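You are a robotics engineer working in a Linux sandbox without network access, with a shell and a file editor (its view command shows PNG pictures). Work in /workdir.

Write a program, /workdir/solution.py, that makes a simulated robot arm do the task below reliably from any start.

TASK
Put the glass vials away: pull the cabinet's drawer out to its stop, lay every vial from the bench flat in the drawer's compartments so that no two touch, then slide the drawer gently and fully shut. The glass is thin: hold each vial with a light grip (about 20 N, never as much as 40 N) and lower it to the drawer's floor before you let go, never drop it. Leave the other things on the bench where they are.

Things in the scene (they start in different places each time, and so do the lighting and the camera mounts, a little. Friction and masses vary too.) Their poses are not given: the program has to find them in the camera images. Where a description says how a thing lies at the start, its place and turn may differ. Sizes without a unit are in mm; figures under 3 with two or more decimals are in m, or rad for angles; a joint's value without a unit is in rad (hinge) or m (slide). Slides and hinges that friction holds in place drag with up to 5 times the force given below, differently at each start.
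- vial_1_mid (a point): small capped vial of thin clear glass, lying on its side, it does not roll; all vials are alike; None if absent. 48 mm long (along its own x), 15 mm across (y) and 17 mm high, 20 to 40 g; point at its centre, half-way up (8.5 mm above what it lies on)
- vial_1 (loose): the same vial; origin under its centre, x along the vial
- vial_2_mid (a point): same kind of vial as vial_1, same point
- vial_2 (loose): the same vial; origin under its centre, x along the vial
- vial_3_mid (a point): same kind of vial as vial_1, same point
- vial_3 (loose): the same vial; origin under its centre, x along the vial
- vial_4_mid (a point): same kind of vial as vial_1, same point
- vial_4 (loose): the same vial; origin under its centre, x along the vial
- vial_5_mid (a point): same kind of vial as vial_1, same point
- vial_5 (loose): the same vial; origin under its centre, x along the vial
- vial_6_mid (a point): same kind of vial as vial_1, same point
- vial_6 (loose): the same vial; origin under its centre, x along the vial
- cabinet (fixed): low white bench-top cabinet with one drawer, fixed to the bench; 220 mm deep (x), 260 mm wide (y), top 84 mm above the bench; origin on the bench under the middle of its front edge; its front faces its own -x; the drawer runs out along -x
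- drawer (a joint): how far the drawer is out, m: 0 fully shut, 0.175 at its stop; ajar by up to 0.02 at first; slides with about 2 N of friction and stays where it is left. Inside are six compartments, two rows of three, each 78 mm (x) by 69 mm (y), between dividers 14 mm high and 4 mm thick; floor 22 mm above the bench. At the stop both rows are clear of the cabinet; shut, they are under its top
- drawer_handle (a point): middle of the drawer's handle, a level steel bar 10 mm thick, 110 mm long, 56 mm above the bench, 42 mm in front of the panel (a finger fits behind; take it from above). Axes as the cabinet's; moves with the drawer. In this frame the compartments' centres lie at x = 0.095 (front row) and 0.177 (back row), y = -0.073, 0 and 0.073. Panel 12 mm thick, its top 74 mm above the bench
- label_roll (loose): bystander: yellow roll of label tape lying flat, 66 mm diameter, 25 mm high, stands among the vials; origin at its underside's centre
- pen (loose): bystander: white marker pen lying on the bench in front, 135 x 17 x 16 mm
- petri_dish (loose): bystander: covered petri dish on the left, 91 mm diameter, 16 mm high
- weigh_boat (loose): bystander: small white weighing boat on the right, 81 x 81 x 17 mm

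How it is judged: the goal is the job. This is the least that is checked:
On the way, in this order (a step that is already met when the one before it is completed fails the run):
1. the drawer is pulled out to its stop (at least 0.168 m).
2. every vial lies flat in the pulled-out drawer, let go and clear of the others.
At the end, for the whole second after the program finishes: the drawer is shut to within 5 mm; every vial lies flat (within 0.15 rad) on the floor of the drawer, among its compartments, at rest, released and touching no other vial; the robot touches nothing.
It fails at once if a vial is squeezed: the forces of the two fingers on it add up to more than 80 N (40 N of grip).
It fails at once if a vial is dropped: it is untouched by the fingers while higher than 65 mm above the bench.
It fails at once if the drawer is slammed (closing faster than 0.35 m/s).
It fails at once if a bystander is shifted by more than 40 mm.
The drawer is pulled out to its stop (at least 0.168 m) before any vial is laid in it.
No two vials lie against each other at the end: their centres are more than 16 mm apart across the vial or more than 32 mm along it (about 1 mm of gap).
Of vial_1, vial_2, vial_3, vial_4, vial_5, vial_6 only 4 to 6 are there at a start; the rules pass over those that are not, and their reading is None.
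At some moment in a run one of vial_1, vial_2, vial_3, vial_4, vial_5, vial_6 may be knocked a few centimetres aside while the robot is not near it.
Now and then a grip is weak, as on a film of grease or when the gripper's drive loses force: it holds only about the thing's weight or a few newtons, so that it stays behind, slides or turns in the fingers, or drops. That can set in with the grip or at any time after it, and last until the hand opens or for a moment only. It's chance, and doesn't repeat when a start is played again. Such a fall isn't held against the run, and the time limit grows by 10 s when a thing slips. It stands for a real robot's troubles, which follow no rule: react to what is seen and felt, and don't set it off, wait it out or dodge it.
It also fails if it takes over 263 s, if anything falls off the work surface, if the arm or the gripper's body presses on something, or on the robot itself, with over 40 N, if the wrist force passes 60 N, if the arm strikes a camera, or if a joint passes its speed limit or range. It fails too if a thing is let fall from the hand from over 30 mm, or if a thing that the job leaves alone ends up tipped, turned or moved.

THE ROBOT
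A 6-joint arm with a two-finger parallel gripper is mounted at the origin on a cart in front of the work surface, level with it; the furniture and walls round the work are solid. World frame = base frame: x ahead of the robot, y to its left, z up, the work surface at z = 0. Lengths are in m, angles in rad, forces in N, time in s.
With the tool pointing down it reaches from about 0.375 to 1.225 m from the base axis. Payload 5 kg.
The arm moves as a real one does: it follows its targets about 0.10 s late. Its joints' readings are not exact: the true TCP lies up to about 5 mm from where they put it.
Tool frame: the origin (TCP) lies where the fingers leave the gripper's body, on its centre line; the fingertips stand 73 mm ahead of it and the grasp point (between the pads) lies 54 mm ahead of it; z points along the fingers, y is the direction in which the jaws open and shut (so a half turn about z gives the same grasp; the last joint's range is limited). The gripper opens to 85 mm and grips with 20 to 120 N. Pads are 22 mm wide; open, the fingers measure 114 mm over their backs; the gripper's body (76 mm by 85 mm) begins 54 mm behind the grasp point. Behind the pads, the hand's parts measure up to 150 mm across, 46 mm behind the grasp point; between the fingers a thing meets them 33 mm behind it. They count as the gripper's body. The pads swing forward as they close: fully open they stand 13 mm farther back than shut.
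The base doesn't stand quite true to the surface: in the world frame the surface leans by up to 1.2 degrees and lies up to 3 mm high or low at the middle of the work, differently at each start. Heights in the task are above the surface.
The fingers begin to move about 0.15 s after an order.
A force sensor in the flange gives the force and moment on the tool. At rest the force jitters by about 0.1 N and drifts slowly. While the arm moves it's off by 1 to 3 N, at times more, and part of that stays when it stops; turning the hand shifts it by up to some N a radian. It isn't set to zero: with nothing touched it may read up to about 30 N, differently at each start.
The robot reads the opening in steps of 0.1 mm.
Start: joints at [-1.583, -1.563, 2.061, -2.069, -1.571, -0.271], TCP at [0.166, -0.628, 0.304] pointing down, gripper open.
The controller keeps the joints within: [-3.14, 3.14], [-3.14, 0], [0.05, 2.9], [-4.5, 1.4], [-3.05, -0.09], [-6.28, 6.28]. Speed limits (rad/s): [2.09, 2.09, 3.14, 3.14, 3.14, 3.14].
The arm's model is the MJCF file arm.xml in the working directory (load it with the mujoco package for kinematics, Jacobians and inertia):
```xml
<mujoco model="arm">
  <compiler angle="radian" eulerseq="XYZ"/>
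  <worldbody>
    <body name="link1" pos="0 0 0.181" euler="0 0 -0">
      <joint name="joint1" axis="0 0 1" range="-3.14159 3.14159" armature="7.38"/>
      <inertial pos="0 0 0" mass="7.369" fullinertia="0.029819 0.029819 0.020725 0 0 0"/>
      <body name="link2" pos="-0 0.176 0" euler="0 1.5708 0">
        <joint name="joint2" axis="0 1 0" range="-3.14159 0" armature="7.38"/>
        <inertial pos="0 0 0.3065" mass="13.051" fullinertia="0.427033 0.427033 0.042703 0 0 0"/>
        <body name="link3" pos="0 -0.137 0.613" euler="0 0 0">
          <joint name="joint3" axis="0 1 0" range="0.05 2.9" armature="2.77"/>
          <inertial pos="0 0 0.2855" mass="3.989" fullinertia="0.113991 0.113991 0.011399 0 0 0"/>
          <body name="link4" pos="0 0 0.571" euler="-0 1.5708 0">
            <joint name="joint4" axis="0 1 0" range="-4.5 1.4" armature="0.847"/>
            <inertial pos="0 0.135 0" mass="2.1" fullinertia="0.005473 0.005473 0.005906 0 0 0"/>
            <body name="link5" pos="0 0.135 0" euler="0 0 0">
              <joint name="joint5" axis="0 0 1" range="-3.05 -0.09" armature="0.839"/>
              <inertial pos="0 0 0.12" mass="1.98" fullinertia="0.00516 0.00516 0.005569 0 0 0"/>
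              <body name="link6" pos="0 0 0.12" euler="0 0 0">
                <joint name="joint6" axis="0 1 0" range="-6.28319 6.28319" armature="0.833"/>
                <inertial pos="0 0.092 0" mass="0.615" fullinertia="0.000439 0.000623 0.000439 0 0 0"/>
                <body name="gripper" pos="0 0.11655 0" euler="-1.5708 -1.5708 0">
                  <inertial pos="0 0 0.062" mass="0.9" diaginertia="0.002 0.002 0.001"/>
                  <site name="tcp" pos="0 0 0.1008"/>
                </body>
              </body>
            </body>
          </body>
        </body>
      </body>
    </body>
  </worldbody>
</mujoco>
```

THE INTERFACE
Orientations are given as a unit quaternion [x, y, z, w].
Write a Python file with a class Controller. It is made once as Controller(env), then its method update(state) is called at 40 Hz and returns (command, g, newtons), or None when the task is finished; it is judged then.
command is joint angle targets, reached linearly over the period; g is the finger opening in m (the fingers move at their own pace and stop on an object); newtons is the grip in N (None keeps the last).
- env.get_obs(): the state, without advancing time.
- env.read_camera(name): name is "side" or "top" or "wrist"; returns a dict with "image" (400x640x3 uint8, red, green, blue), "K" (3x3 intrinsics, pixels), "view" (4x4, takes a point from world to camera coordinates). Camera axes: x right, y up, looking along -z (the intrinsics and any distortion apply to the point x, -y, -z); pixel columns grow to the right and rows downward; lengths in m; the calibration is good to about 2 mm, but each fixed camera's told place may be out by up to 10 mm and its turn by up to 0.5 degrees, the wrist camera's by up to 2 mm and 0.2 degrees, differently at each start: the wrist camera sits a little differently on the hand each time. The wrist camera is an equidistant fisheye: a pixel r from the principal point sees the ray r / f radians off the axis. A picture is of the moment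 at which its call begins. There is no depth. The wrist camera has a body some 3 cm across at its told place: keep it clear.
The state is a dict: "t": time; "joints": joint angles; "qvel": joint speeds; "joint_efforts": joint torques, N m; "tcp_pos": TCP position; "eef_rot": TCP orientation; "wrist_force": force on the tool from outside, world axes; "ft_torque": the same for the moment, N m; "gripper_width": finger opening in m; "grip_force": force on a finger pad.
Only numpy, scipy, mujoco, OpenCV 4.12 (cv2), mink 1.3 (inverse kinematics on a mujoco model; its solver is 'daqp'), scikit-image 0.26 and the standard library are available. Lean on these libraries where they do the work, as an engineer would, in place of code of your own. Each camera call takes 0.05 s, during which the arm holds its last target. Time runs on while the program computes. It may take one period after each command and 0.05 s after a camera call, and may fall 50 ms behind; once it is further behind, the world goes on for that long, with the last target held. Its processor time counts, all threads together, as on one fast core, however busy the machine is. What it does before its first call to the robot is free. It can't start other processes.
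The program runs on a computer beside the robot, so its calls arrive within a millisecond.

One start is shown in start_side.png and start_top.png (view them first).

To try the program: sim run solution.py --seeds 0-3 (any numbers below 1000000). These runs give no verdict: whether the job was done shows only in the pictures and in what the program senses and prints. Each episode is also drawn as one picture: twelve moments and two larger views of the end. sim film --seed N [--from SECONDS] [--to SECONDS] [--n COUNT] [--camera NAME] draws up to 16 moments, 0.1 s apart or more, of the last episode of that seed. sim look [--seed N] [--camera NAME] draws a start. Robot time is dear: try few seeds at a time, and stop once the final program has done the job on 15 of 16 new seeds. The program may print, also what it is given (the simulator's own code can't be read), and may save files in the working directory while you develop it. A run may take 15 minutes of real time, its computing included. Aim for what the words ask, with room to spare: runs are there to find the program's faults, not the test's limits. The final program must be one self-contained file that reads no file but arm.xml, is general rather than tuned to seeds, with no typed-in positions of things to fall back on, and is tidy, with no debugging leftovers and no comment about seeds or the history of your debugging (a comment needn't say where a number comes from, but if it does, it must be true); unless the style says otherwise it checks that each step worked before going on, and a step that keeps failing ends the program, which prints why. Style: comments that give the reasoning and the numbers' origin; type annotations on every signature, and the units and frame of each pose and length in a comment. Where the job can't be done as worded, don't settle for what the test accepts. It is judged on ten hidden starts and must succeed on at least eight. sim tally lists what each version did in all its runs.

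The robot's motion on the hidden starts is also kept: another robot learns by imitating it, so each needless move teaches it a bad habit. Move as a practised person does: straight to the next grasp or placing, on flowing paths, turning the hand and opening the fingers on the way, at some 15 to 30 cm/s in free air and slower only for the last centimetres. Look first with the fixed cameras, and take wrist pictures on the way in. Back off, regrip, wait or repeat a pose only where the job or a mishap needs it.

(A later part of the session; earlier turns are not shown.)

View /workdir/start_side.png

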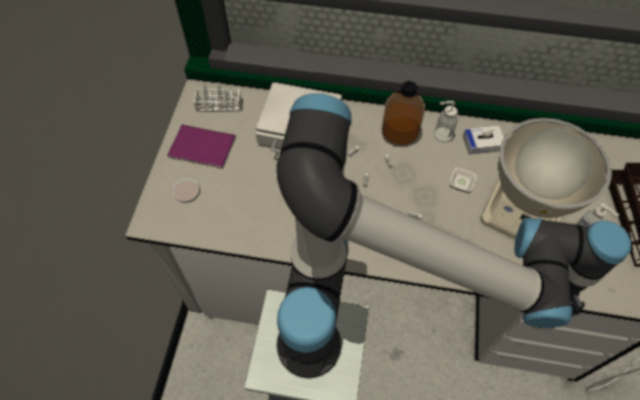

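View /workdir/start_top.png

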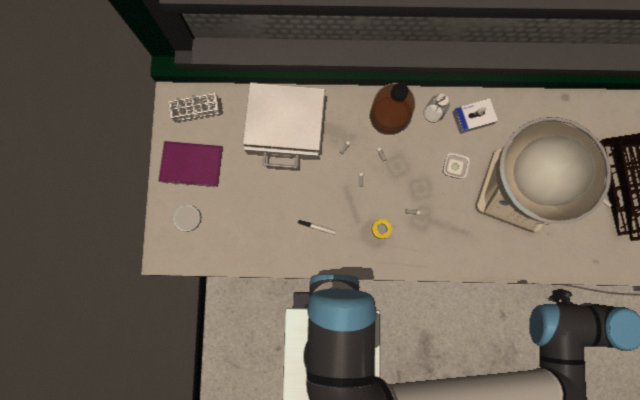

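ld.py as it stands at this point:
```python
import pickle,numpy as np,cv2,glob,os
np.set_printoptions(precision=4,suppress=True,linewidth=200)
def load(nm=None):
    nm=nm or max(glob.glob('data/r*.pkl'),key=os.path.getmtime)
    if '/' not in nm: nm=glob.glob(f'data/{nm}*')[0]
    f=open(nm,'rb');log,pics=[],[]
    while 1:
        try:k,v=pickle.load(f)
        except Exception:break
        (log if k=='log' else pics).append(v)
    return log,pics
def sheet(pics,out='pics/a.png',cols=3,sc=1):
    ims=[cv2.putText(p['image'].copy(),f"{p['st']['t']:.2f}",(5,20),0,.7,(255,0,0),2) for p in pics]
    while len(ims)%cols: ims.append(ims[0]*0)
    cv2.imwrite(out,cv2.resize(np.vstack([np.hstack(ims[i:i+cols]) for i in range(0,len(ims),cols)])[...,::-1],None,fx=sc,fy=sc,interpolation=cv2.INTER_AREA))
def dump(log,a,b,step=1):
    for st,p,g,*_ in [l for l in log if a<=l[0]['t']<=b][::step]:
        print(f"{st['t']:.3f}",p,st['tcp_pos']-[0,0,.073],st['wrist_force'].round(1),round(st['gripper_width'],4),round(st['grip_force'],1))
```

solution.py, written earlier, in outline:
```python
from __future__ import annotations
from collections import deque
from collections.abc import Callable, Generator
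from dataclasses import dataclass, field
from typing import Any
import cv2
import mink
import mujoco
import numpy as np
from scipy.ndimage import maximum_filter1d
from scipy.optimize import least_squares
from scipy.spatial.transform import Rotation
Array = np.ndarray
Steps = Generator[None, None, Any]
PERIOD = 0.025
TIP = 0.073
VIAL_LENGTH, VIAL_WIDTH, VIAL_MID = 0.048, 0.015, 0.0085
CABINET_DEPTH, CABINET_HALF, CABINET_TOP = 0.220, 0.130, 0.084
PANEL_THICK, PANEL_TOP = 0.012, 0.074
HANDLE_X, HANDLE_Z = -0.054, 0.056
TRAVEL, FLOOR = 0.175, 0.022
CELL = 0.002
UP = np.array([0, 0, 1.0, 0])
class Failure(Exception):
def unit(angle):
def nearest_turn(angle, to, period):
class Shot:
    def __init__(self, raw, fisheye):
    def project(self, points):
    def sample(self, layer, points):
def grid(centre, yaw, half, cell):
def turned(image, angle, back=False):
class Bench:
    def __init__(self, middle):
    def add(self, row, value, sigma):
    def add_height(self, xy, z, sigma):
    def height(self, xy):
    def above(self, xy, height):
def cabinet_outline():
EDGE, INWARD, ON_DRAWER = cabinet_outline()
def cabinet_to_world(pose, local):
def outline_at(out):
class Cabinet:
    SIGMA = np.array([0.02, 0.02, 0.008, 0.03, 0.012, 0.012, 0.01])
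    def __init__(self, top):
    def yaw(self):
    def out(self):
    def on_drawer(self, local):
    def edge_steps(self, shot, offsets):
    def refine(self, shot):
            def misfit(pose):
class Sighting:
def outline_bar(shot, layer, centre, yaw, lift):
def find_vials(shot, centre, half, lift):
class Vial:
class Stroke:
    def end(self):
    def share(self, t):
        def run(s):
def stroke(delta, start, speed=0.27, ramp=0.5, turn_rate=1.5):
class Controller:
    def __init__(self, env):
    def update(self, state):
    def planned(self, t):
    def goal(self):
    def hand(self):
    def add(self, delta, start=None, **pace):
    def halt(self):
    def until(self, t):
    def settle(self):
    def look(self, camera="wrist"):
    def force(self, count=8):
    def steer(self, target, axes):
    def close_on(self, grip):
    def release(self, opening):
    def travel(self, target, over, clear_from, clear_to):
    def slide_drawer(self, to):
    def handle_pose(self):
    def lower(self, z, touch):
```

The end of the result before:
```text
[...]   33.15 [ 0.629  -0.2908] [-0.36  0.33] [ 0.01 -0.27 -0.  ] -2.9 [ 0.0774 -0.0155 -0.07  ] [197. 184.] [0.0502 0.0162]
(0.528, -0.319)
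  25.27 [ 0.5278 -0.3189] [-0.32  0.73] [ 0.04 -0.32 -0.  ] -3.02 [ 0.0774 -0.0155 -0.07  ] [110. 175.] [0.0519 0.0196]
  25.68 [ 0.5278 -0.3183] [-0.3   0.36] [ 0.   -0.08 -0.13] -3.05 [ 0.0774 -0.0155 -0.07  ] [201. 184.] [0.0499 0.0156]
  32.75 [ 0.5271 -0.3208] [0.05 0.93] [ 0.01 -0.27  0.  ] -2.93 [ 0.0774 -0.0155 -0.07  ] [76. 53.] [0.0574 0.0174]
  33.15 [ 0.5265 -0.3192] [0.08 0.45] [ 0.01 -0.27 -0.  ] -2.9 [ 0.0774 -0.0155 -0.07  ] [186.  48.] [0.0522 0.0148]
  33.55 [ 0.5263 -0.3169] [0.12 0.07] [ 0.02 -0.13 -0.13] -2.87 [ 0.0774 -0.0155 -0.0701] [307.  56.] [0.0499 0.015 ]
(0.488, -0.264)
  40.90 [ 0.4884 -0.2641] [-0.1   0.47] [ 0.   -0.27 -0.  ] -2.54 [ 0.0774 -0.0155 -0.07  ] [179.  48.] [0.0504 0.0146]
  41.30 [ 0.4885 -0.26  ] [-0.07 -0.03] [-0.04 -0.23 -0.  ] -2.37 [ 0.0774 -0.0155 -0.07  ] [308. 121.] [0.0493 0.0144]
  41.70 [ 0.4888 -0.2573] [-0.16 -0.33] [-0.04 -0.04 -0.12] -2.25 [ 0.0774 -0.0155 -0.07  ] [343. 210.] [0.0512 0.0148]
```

```bash
cd /workdir; cat > v4.py <<'E'
from ld import *
import solution as S
log,pics=load('r23288')
W=[p for p in pics if p['name']=='wrist']
held=[p for p in W if p['st']['grip_force']>10]
a=np.hstack([cv2.resize(p['image'][180:330,300:390],None,fx=3.3,fy=3.3,interpolation=cv2.INTER_CUBIC) for p in held])
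pose=np.array([.6507,.2214,-.0038,.136,-.016,0,.175])
pose[:2]-=.003*S.unit(.136)
ims=[]
for t in (45.65,46.75,10.03):
    p=min(W,key=lambda p:abs(p['st']['t']-t));s=S.Shot(p,True);im=cv2.resize(p['image'],None,fx=2,fy=2,interpolation=cv2.INTER_CUBIC)
    def line(A,B,c):
        for u in s.project(S.cabinet_to_world(pose,np.linspace(A,B,25)-[.175,0,0])): cv2.circle(im,tuple(np.round(u*2+.5).astype(int).tolist()),1,c,-1)
    for y in (-.0365,.0365): line([0,y,.036],[.164,y,.036],(255,0,0))
    line([.082,-.108,.036],[.082,.108,.036],(255,0,0))
    for y in (-.1075,.1075):
        for z,c in ((.022,(0,0,255)),(.04,(0,255,0)),(.06,(255,0,255))): line([0,y,z],[.164,y,z],c)
    ims.append(im[:,{45.65:600,46.75:400,10.03:0}[t]:][:,:594])
b=np.hstack(ims)
cv2.imwrite('pics/a.png',np.vstack([a[:,:1782],b])[...,::-1])
p=[p for p in pics if p['name']=='top'][1]
cv2.imwrite('pics/b.png',cv2.resize(p['image'][60:300,160:480],None,fx=3,fy=3,interpolation=cv2.INTER_CUBIC)[...,::-1])
E
python v4.py
```

View /workdir/pics/a.png

View /workdir/pics/b.png

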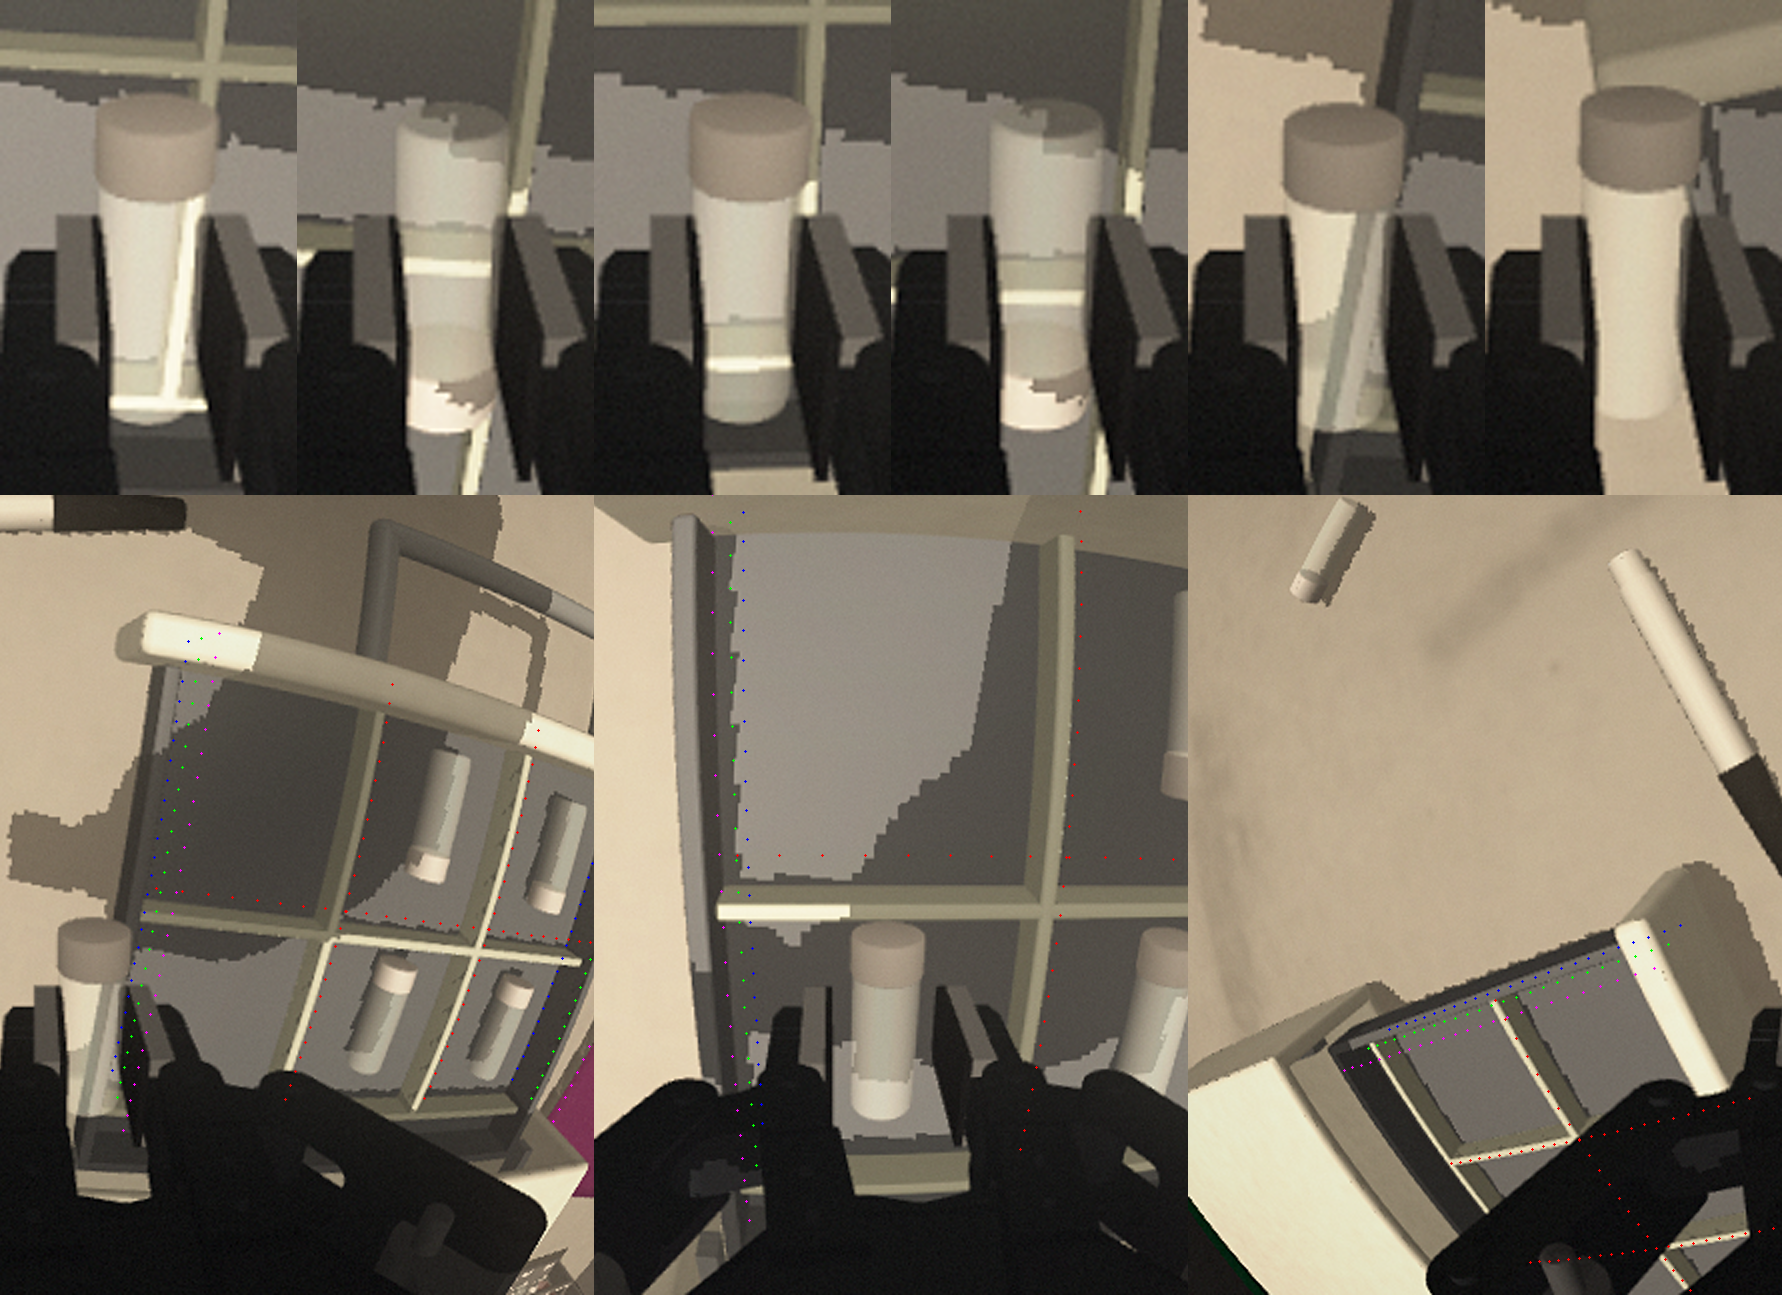

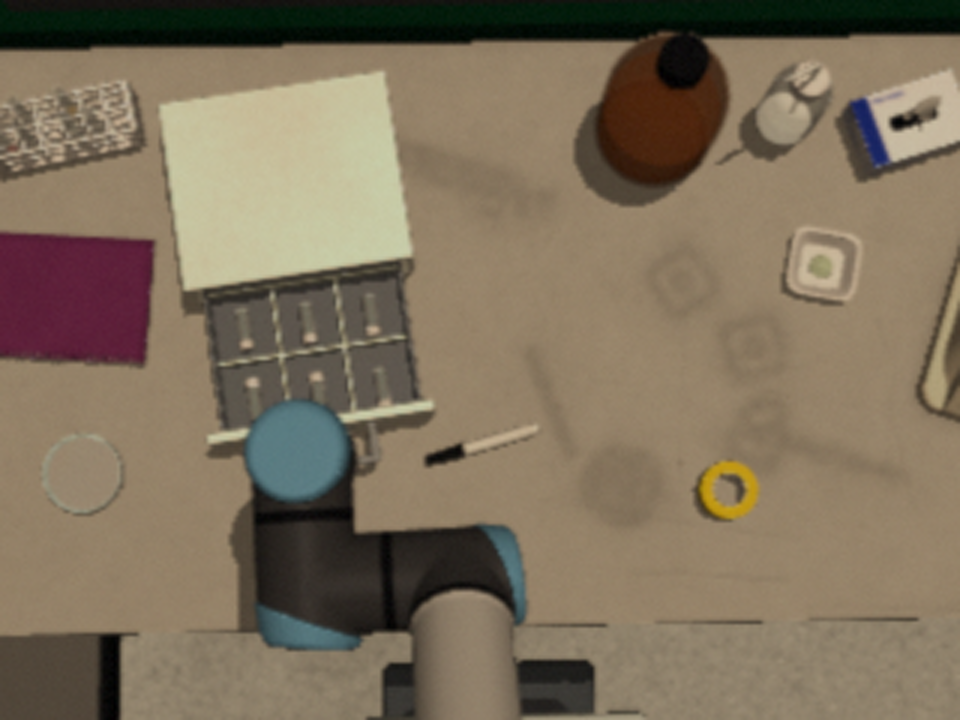

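```bash
cd /workdir; cat > id.py <<'E'
from ld import *
log,pics=load('r23288')
T=np.array([l[0]['t'] for l in log]);Z=np.array([l[0]['tcp_pos'][2]-.073 for l in log]);U=np.array([l[1][2] for l in log]);F=np.array([l[0]['wrist_force'][2] for l in log])
pt=np.array([p['st']['t'] for p in pics])
rows=[];y=[]
for k in range(6,len(T)):
    if T[k]-T[k-6]<.151 and abs(F[k-6:k+1]+2).max()<4 and abs(pt-T[k]).min()>.03:
        rows.append([Z[k-2]-Z[k-1],*(U[k-4:k][::-1]-Z[k-1])]);y.append(Z[k]-Z[k-1])
c=np.linalg.lstsq(np.array(rows),np.array(y))[0];print(c,np.std(np.array(rows)@c-y))
for kick in (0,1,2,3,5):
    v=.005*.025;u=list(-v*np.arange(60));z=[0,0,0,0,0]
    for k in range(5,100):
        z.append(z[-1]+c@[z[-2]-z[-1],*(np.array(u[k-4:k][::-1])-z[-1])])
        if k==59: z0=z[-1];u[59]=z0+kick*.0005
        elif k>59:u.append(z0)
    print(kick,((np.array(z[59:72])-z0)*1e3).round(2))
E
python id.py; mkdir -p looks; for s in $(seq 100 139); do f=$(sim look --seed $s --camera top | cut -d' ' -f2); mv $f looks/$s.png; done; ls looks | wc -l
```

```bash
cd /workdir; cat > lay.py <<'E'
from ld import *
import solution as S
def run(g):
    try:
        while 1: next(g)
    except StopIteration as e: return e.value
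ref=pickle.load(open('data/s3.pkl','rb'))['top']
lift=lambda xy:np.concatenate([xy,0*xy[...,:1]+.0085],-1)
th=[]
for f in sorted(glob.glob('looks/*.png')):
    im=cv2.imread(f)[...,::-1].copy();s=S.Shot(dict(ref,image=im),False)
    c=S.Cabinet(s);V=run(S.find_vials(s,np.array([.55,-.1]),.42,lift))
    loc=[((v.centre[:2]-c.pose[:2])@S.unit(c.yaw),(v.centre[:2]-c.pose[:2])@S.unit(c.yaw+np.pi/2),np.degrees(S.nearest_turn(v.yaw-c.yaw,0,np.pi))) for v in V]
    P=np.array([v.centre[:2] for v in V]);D=np.linalg.norm(P[:,None]-P,axis=2)+np.eye(len(P))
    print(f[6:9],c.pose[[0,1,3,6]],len(V),round(D.min(),3),[np.round(l,3).tolist() for l in loc if l[1]>-.19])
    for v in V: cv2.circle(im,tuple(s.project(v.centre).round().astype(int).tolist()),10,(255,0,0),1)
    for u in s.project(S.cabinet_to_world(c.pose,S.outline_at(c.out)))[::3]: im[int(u[1]+.5),int(u[0]+.5)]=(255,0,0)
    th.append(im[75:275,200:480])
cv2.imwrite('pics/a.png',np.vstack([np.hstack(th[i:i+7]) for i in range(0,35,7)])[...,::-1])
E
python lay.py
```

View /workdir/pics/a.png

```text
[-0.5018  0.0987 -0.3274  0.7367 -0.4292] 1.91764860591539e-05
0 [ 0.   -0.07 -0.29 -0.19 -0.12 -0.08 -0.05 -0.03 -0.02 -0.01 -0.01 -0.01 -0.  ]
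1 [ 0.   -0.02 -0.38  0.03  0.01  0.01  0.   -0.   -0.   -0.   -0.   -0.   -0.  ]
2 [ 0.    0.03 -0.47  0.24  0.14  0.09  0.05  0.03  0.02  0.01  0.    0.   -0.  ]
3 [ 0.    0.08 -0.57  0.45  0.28  0.17  0.1   0.06  0.03  0.02  0.01  0.    0.  ]
5 [ 0.    0.18 -0.76  0.87  0.54  0.33  0.2   0.12  0.07  0.04  0.02  0.01  0.  ]
40
```

```text
100 [ 0.6841  0.1413 -0.125   0.017 ] 5 0.059 []
101 [0.601  0.2393 0.025  0.005 ] 5 0.09 []
102 [0.682 0.168 0.    0.011] 6 0.074 []
103 [0.6148 0.1854 0.1    0.013 ] 6 0.073 []
104 [ 0.6643  0.1268 -0.075   0.007 ] 4 0.108 []
105 [0.6466 0.166  0.05   0.006 ] 4 0.07 []
106 [0.688 0.183 0.    0.02 ] 5 0.064 []
107 [0.5963 0.1896 0.1    0.008 ] 4 0.095 []
108 [ 0.7118  0.056  -0.05    0.006 ] 6 0.093 [[-0.062, -0.152, 44.988]]
109 [ 0.6273  0.1683 -0.05    0.012 ] 5 0.056 []
110 [0.643 0.075 0.    0.004] 6 0.141 [[-0.225, -0.123, 14.213], [-0.086, -0.091, 30.316], [0.011, 0.073, -88.948]]
111 [0.6139 0.1341 0.1    0.018 ] 6 0.098 [[-0.117, -0.17, -12.649]]
112 [ 0.6484  0.1489 -0.1     0.018 ] 6 0.058 []
113 [0.6887 0.0915 0.025  0.009 ] 4 0.076 []
114 [0.7053 0.0478 0.075  0.015 ] 5 0.072 [[-0.131, -0.189, 75.361]]
115 [0.6496 0.2051 0.125  0.024 ] 6 0.068 []
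116 [0.6769 0.1329 0.125  0.01  ] 4 0.118 []
117 [ 0.6448  0.2185 -0.05    0.009 ] 5 0.105 []
118 [ 0.6651  0.2256 -0.1     0.009 ] 6 0.065 []
119 [ 0.6875  0.116  -0.075   0.014 ] 7 0.076 [[-0.084, -0.116, 16.017]]
120 [0.5977 0.0615 0.05   0.011 ] 4 0.111 [[-0.075, -0.179, -58.882]]
121 [0.6475 0.2682 0.05   0.008 ] 4 0.072 []
122 [ 0.6736  0.1931 -0.05    0.014 ] 4 0.112 []
123 [ 0.6943  0.1262 -0.1     0.003 ] 5 0.071 []
124 [0.6297 0.1869 0.1    0.009 ] 6 0.063 []
125 [ 0.6358  0.0838 -0.1     0.002 ] 6 0.063 [[-0.035, -0.181, 47.402]]
126 [0.6621 0.187  0.15   0.004 ] 4 0.083 []
127 [0.7015 0.0574 0.125  0.007 ] 5 0.068 [[-0.274, -0.16, -55.499]]
128 [0.658 0.078 0.    0.003] 5 0.079 [[-0.149, -0.157, 5.192]]
129 [0.5734 0.0577 0.1    0.014 ] 3 0.093 [[-0.172, -0.109, 55.755]]
130 [0.667 0.174 0.    0.013] 4 0.083 []
131 [ 0.7135  0.2268 -0.1     0.009 ] 5 0.08 []
132 [0.6259 0.1441 0.075  0.017 ] 6 0.101 [[0.079, -0.183, 19.762]]
133 [0.6541 0.1965 0.05   0.009 ] 5 0.092 []
134 [0.682  0.1168 0.1    0.007 ] 6 0.083 [[-0.257, -0.129, 54.359]]
135 [0.6474 0.1746 0.125  0.004 ] 4 0.066 []
136 [ 0.6049  0.1597 -0.025   0.014 ] 6 0.074 []
137 [0.6502 0.0941 0.05   0.007 ] 4 0.06 [[-0.202, -0.188, -2.698]]
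138 [0.6281 0.0875 0.125  0.015 ] 5 0.069 []
139 [ 0.6562  0.2083 -0.125   0.017 ] 4 0.078 []
```

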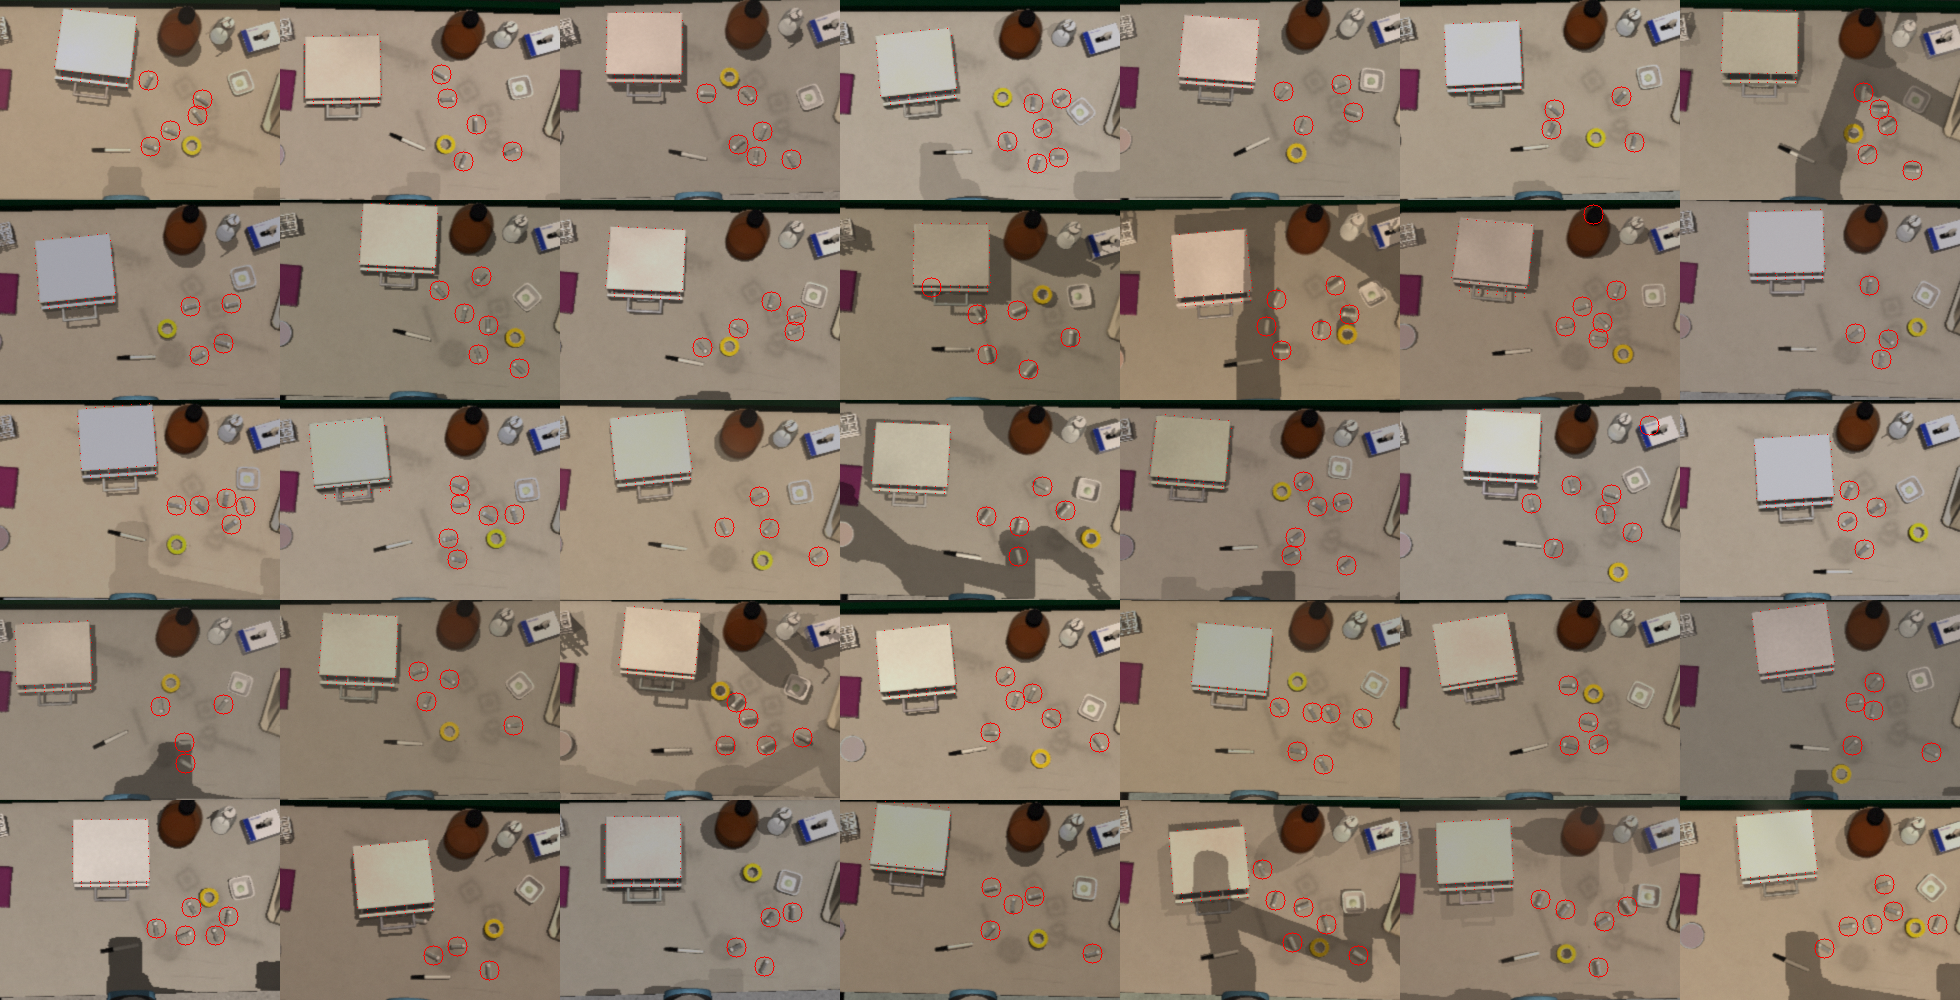

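```bash
cd /workdir; python - <<'E'
import cv2,numpy as np
R=[]
for k in (129,110,115,112):
    im=cv2.imread(f'looks/{k}.png')[95:275,220:470];b=cv2.resize(im,None,fx=3.5,fy=3.5,interpolation=cv2.INTER_CUBIC)
    f=np.log(cv2.GaussianBlur(im.astype('f4'),(0,0),.7)+3);t=f[...,0]-f[...,2]
    t=cv2.resize(np.clip(128+(t-np.median(t))*900,0,255).astype('u1'),None,fx=3.5,fy=3.5,interpolation=cv2.INTER_CUBIC)
    R.append((b,cv2.cvtColor(t,cv2.COLOR_GRAY2BGR)))
cv2.imwrite('pics/a.png',np.vstack([np.hstack(R[0]),np.hstack(R[1]),np.hstack([R[2][0],R[3][0]])]))
E
```

View /workdir/pics/a.png

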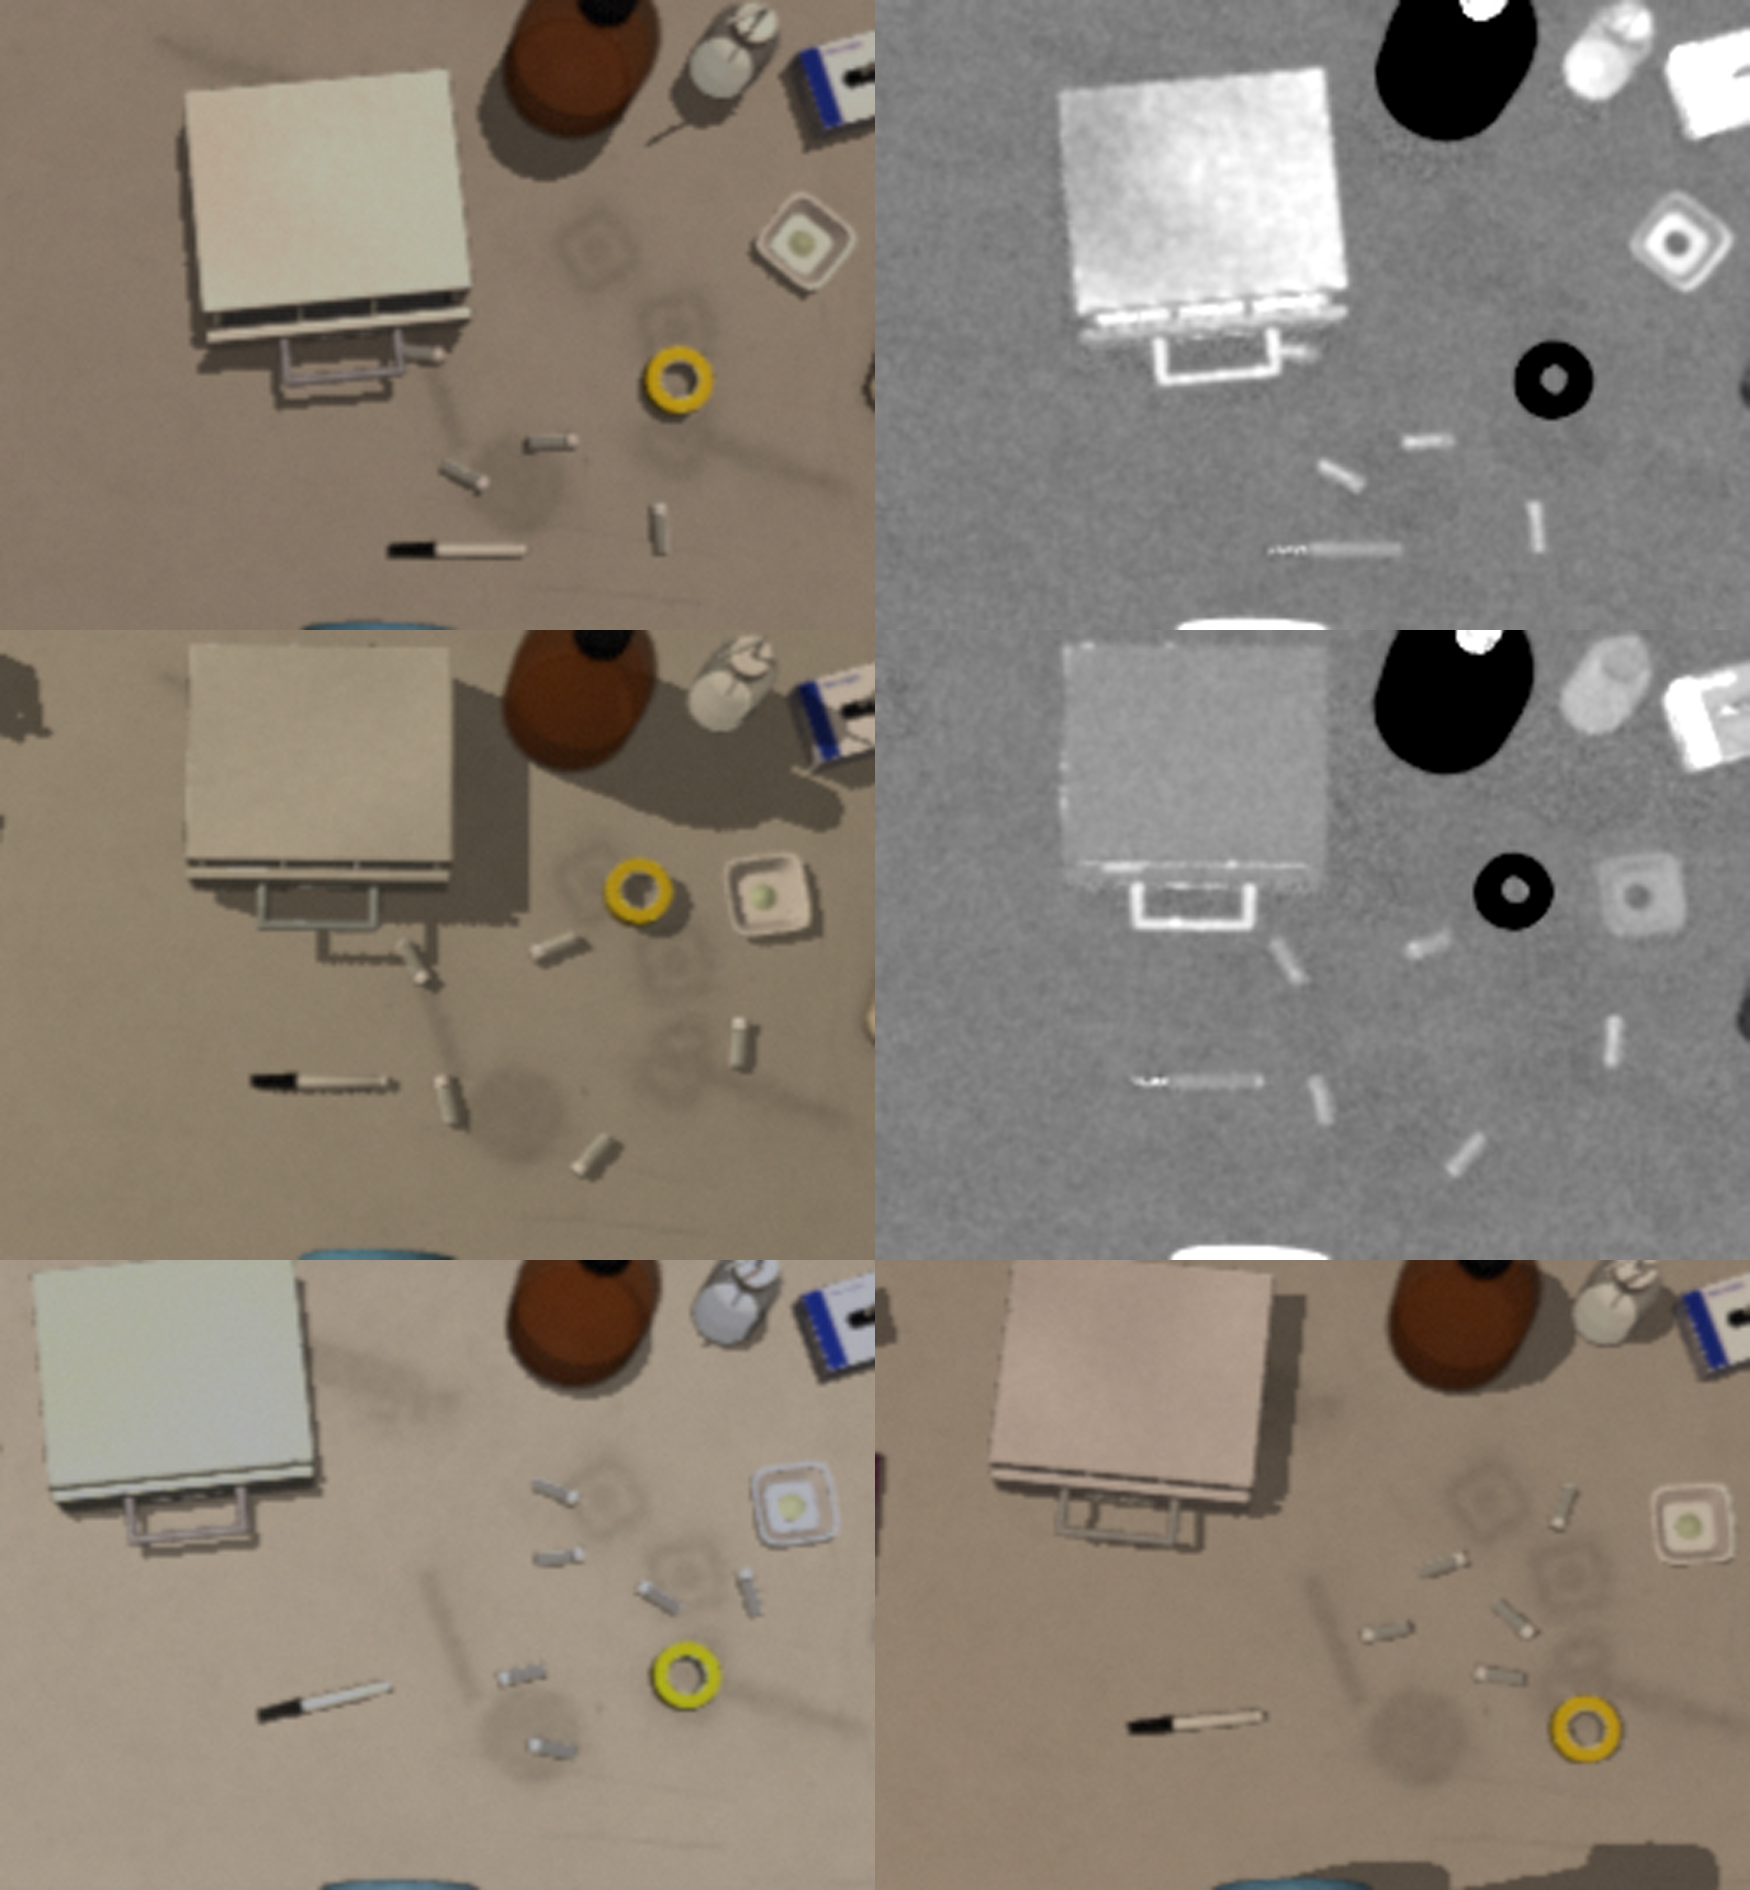

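```bash
cd /workdir; cat > v5.py <<'E'
from ld import *
import solution as S
from scipy.optimize import least_squares
log,pics=load('r23288')
W=[p for p in pics if p['name']=='wrist']
ims=[]
for t,q in ((4.08,.005),(4.4,.005),(55.83,.168),(61.6,.002)):
    pose=np.array([.6507,.2214,-.0038,.136,-.016,0,q])
    p=min(W,key=lambda p:abs(p['st']['t']-t));s=S.Shot(p,True);im=cv2.resize(p['image'],None,fx=3,fy=3,interpolation=cv2.INTER_CUBIC)
    def line(A,B,c):
        for u in s.project(S.cabinet_to_world(pose,np.linspace(A,B,25))): cv2.circle(im,tuple(np.round(u*3+1).astype(int).tolist()),1,c,-1)
    for z,c in ((0,(0,0,255)),(.017,(0,255,0)),(.074,(255,0,255))): line([-q-.012,-.13,z],[-q-.012,.13,z],c)
    line([0,-.13,.084],[0,.13,.084],(255,0,0));line([0,-.13,.084],[.22,-.13,.084],(255,0,0));line([0,.13,.084],[.22,.13,.084],(255,0,0))
    line([-q-.054,-.055,.056],[-q-.054,.055,.056],(255,0,0))
    x,y={4.08:(100,400),4.4:(300,100),55.83:(600,100),61.6:(900,0)}[t]
    ims.append(im[y:y+700,x:x+900])
cv2.imwrite('pics/a.png',np.vstack([np.hstack(ims[:2]),np.hstack(ims[2:])])[...,::-1])
E
python v5.py
```

View /workdir/pics/a.png

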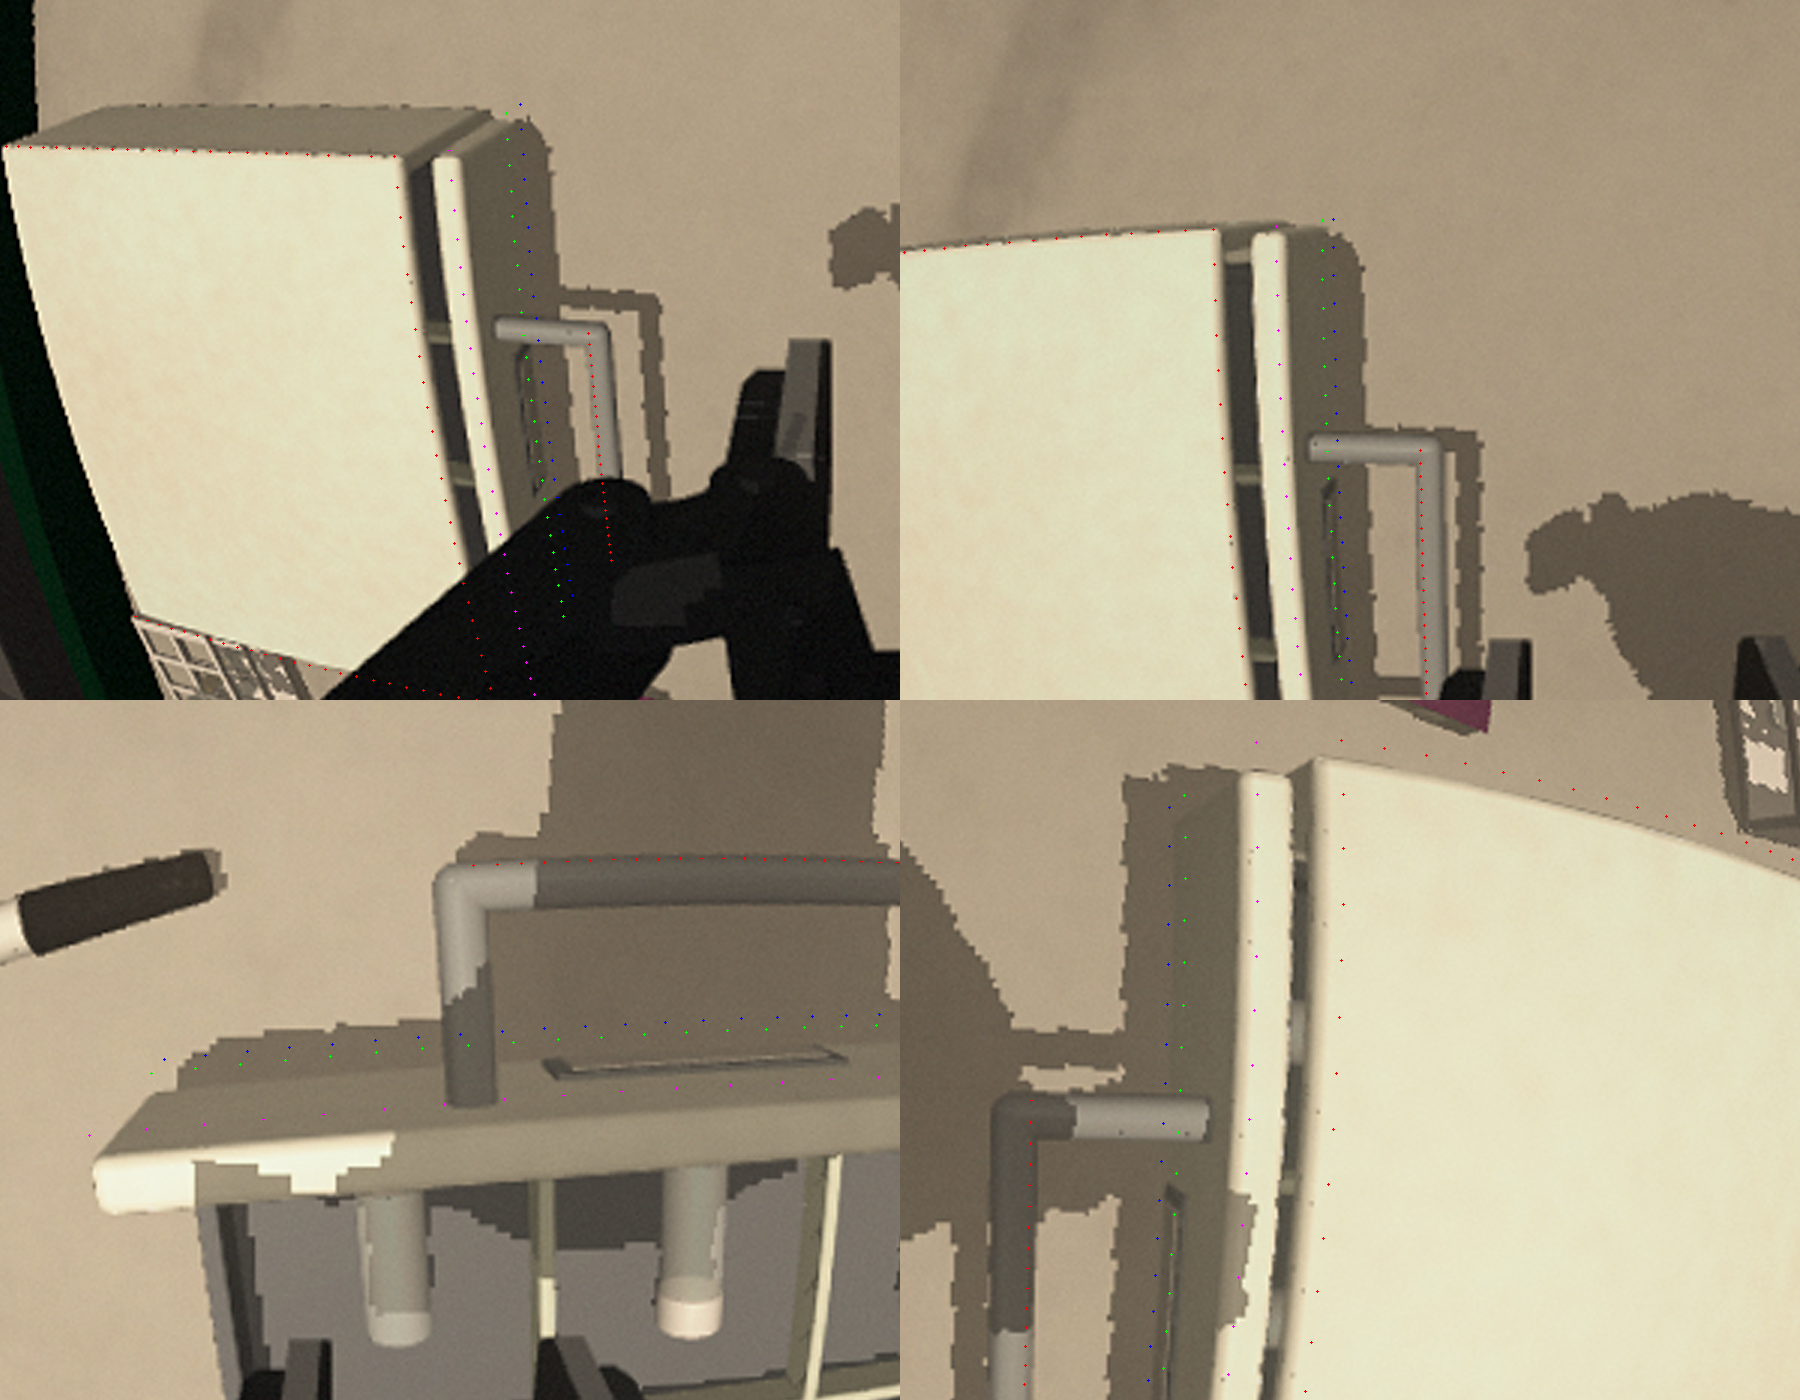

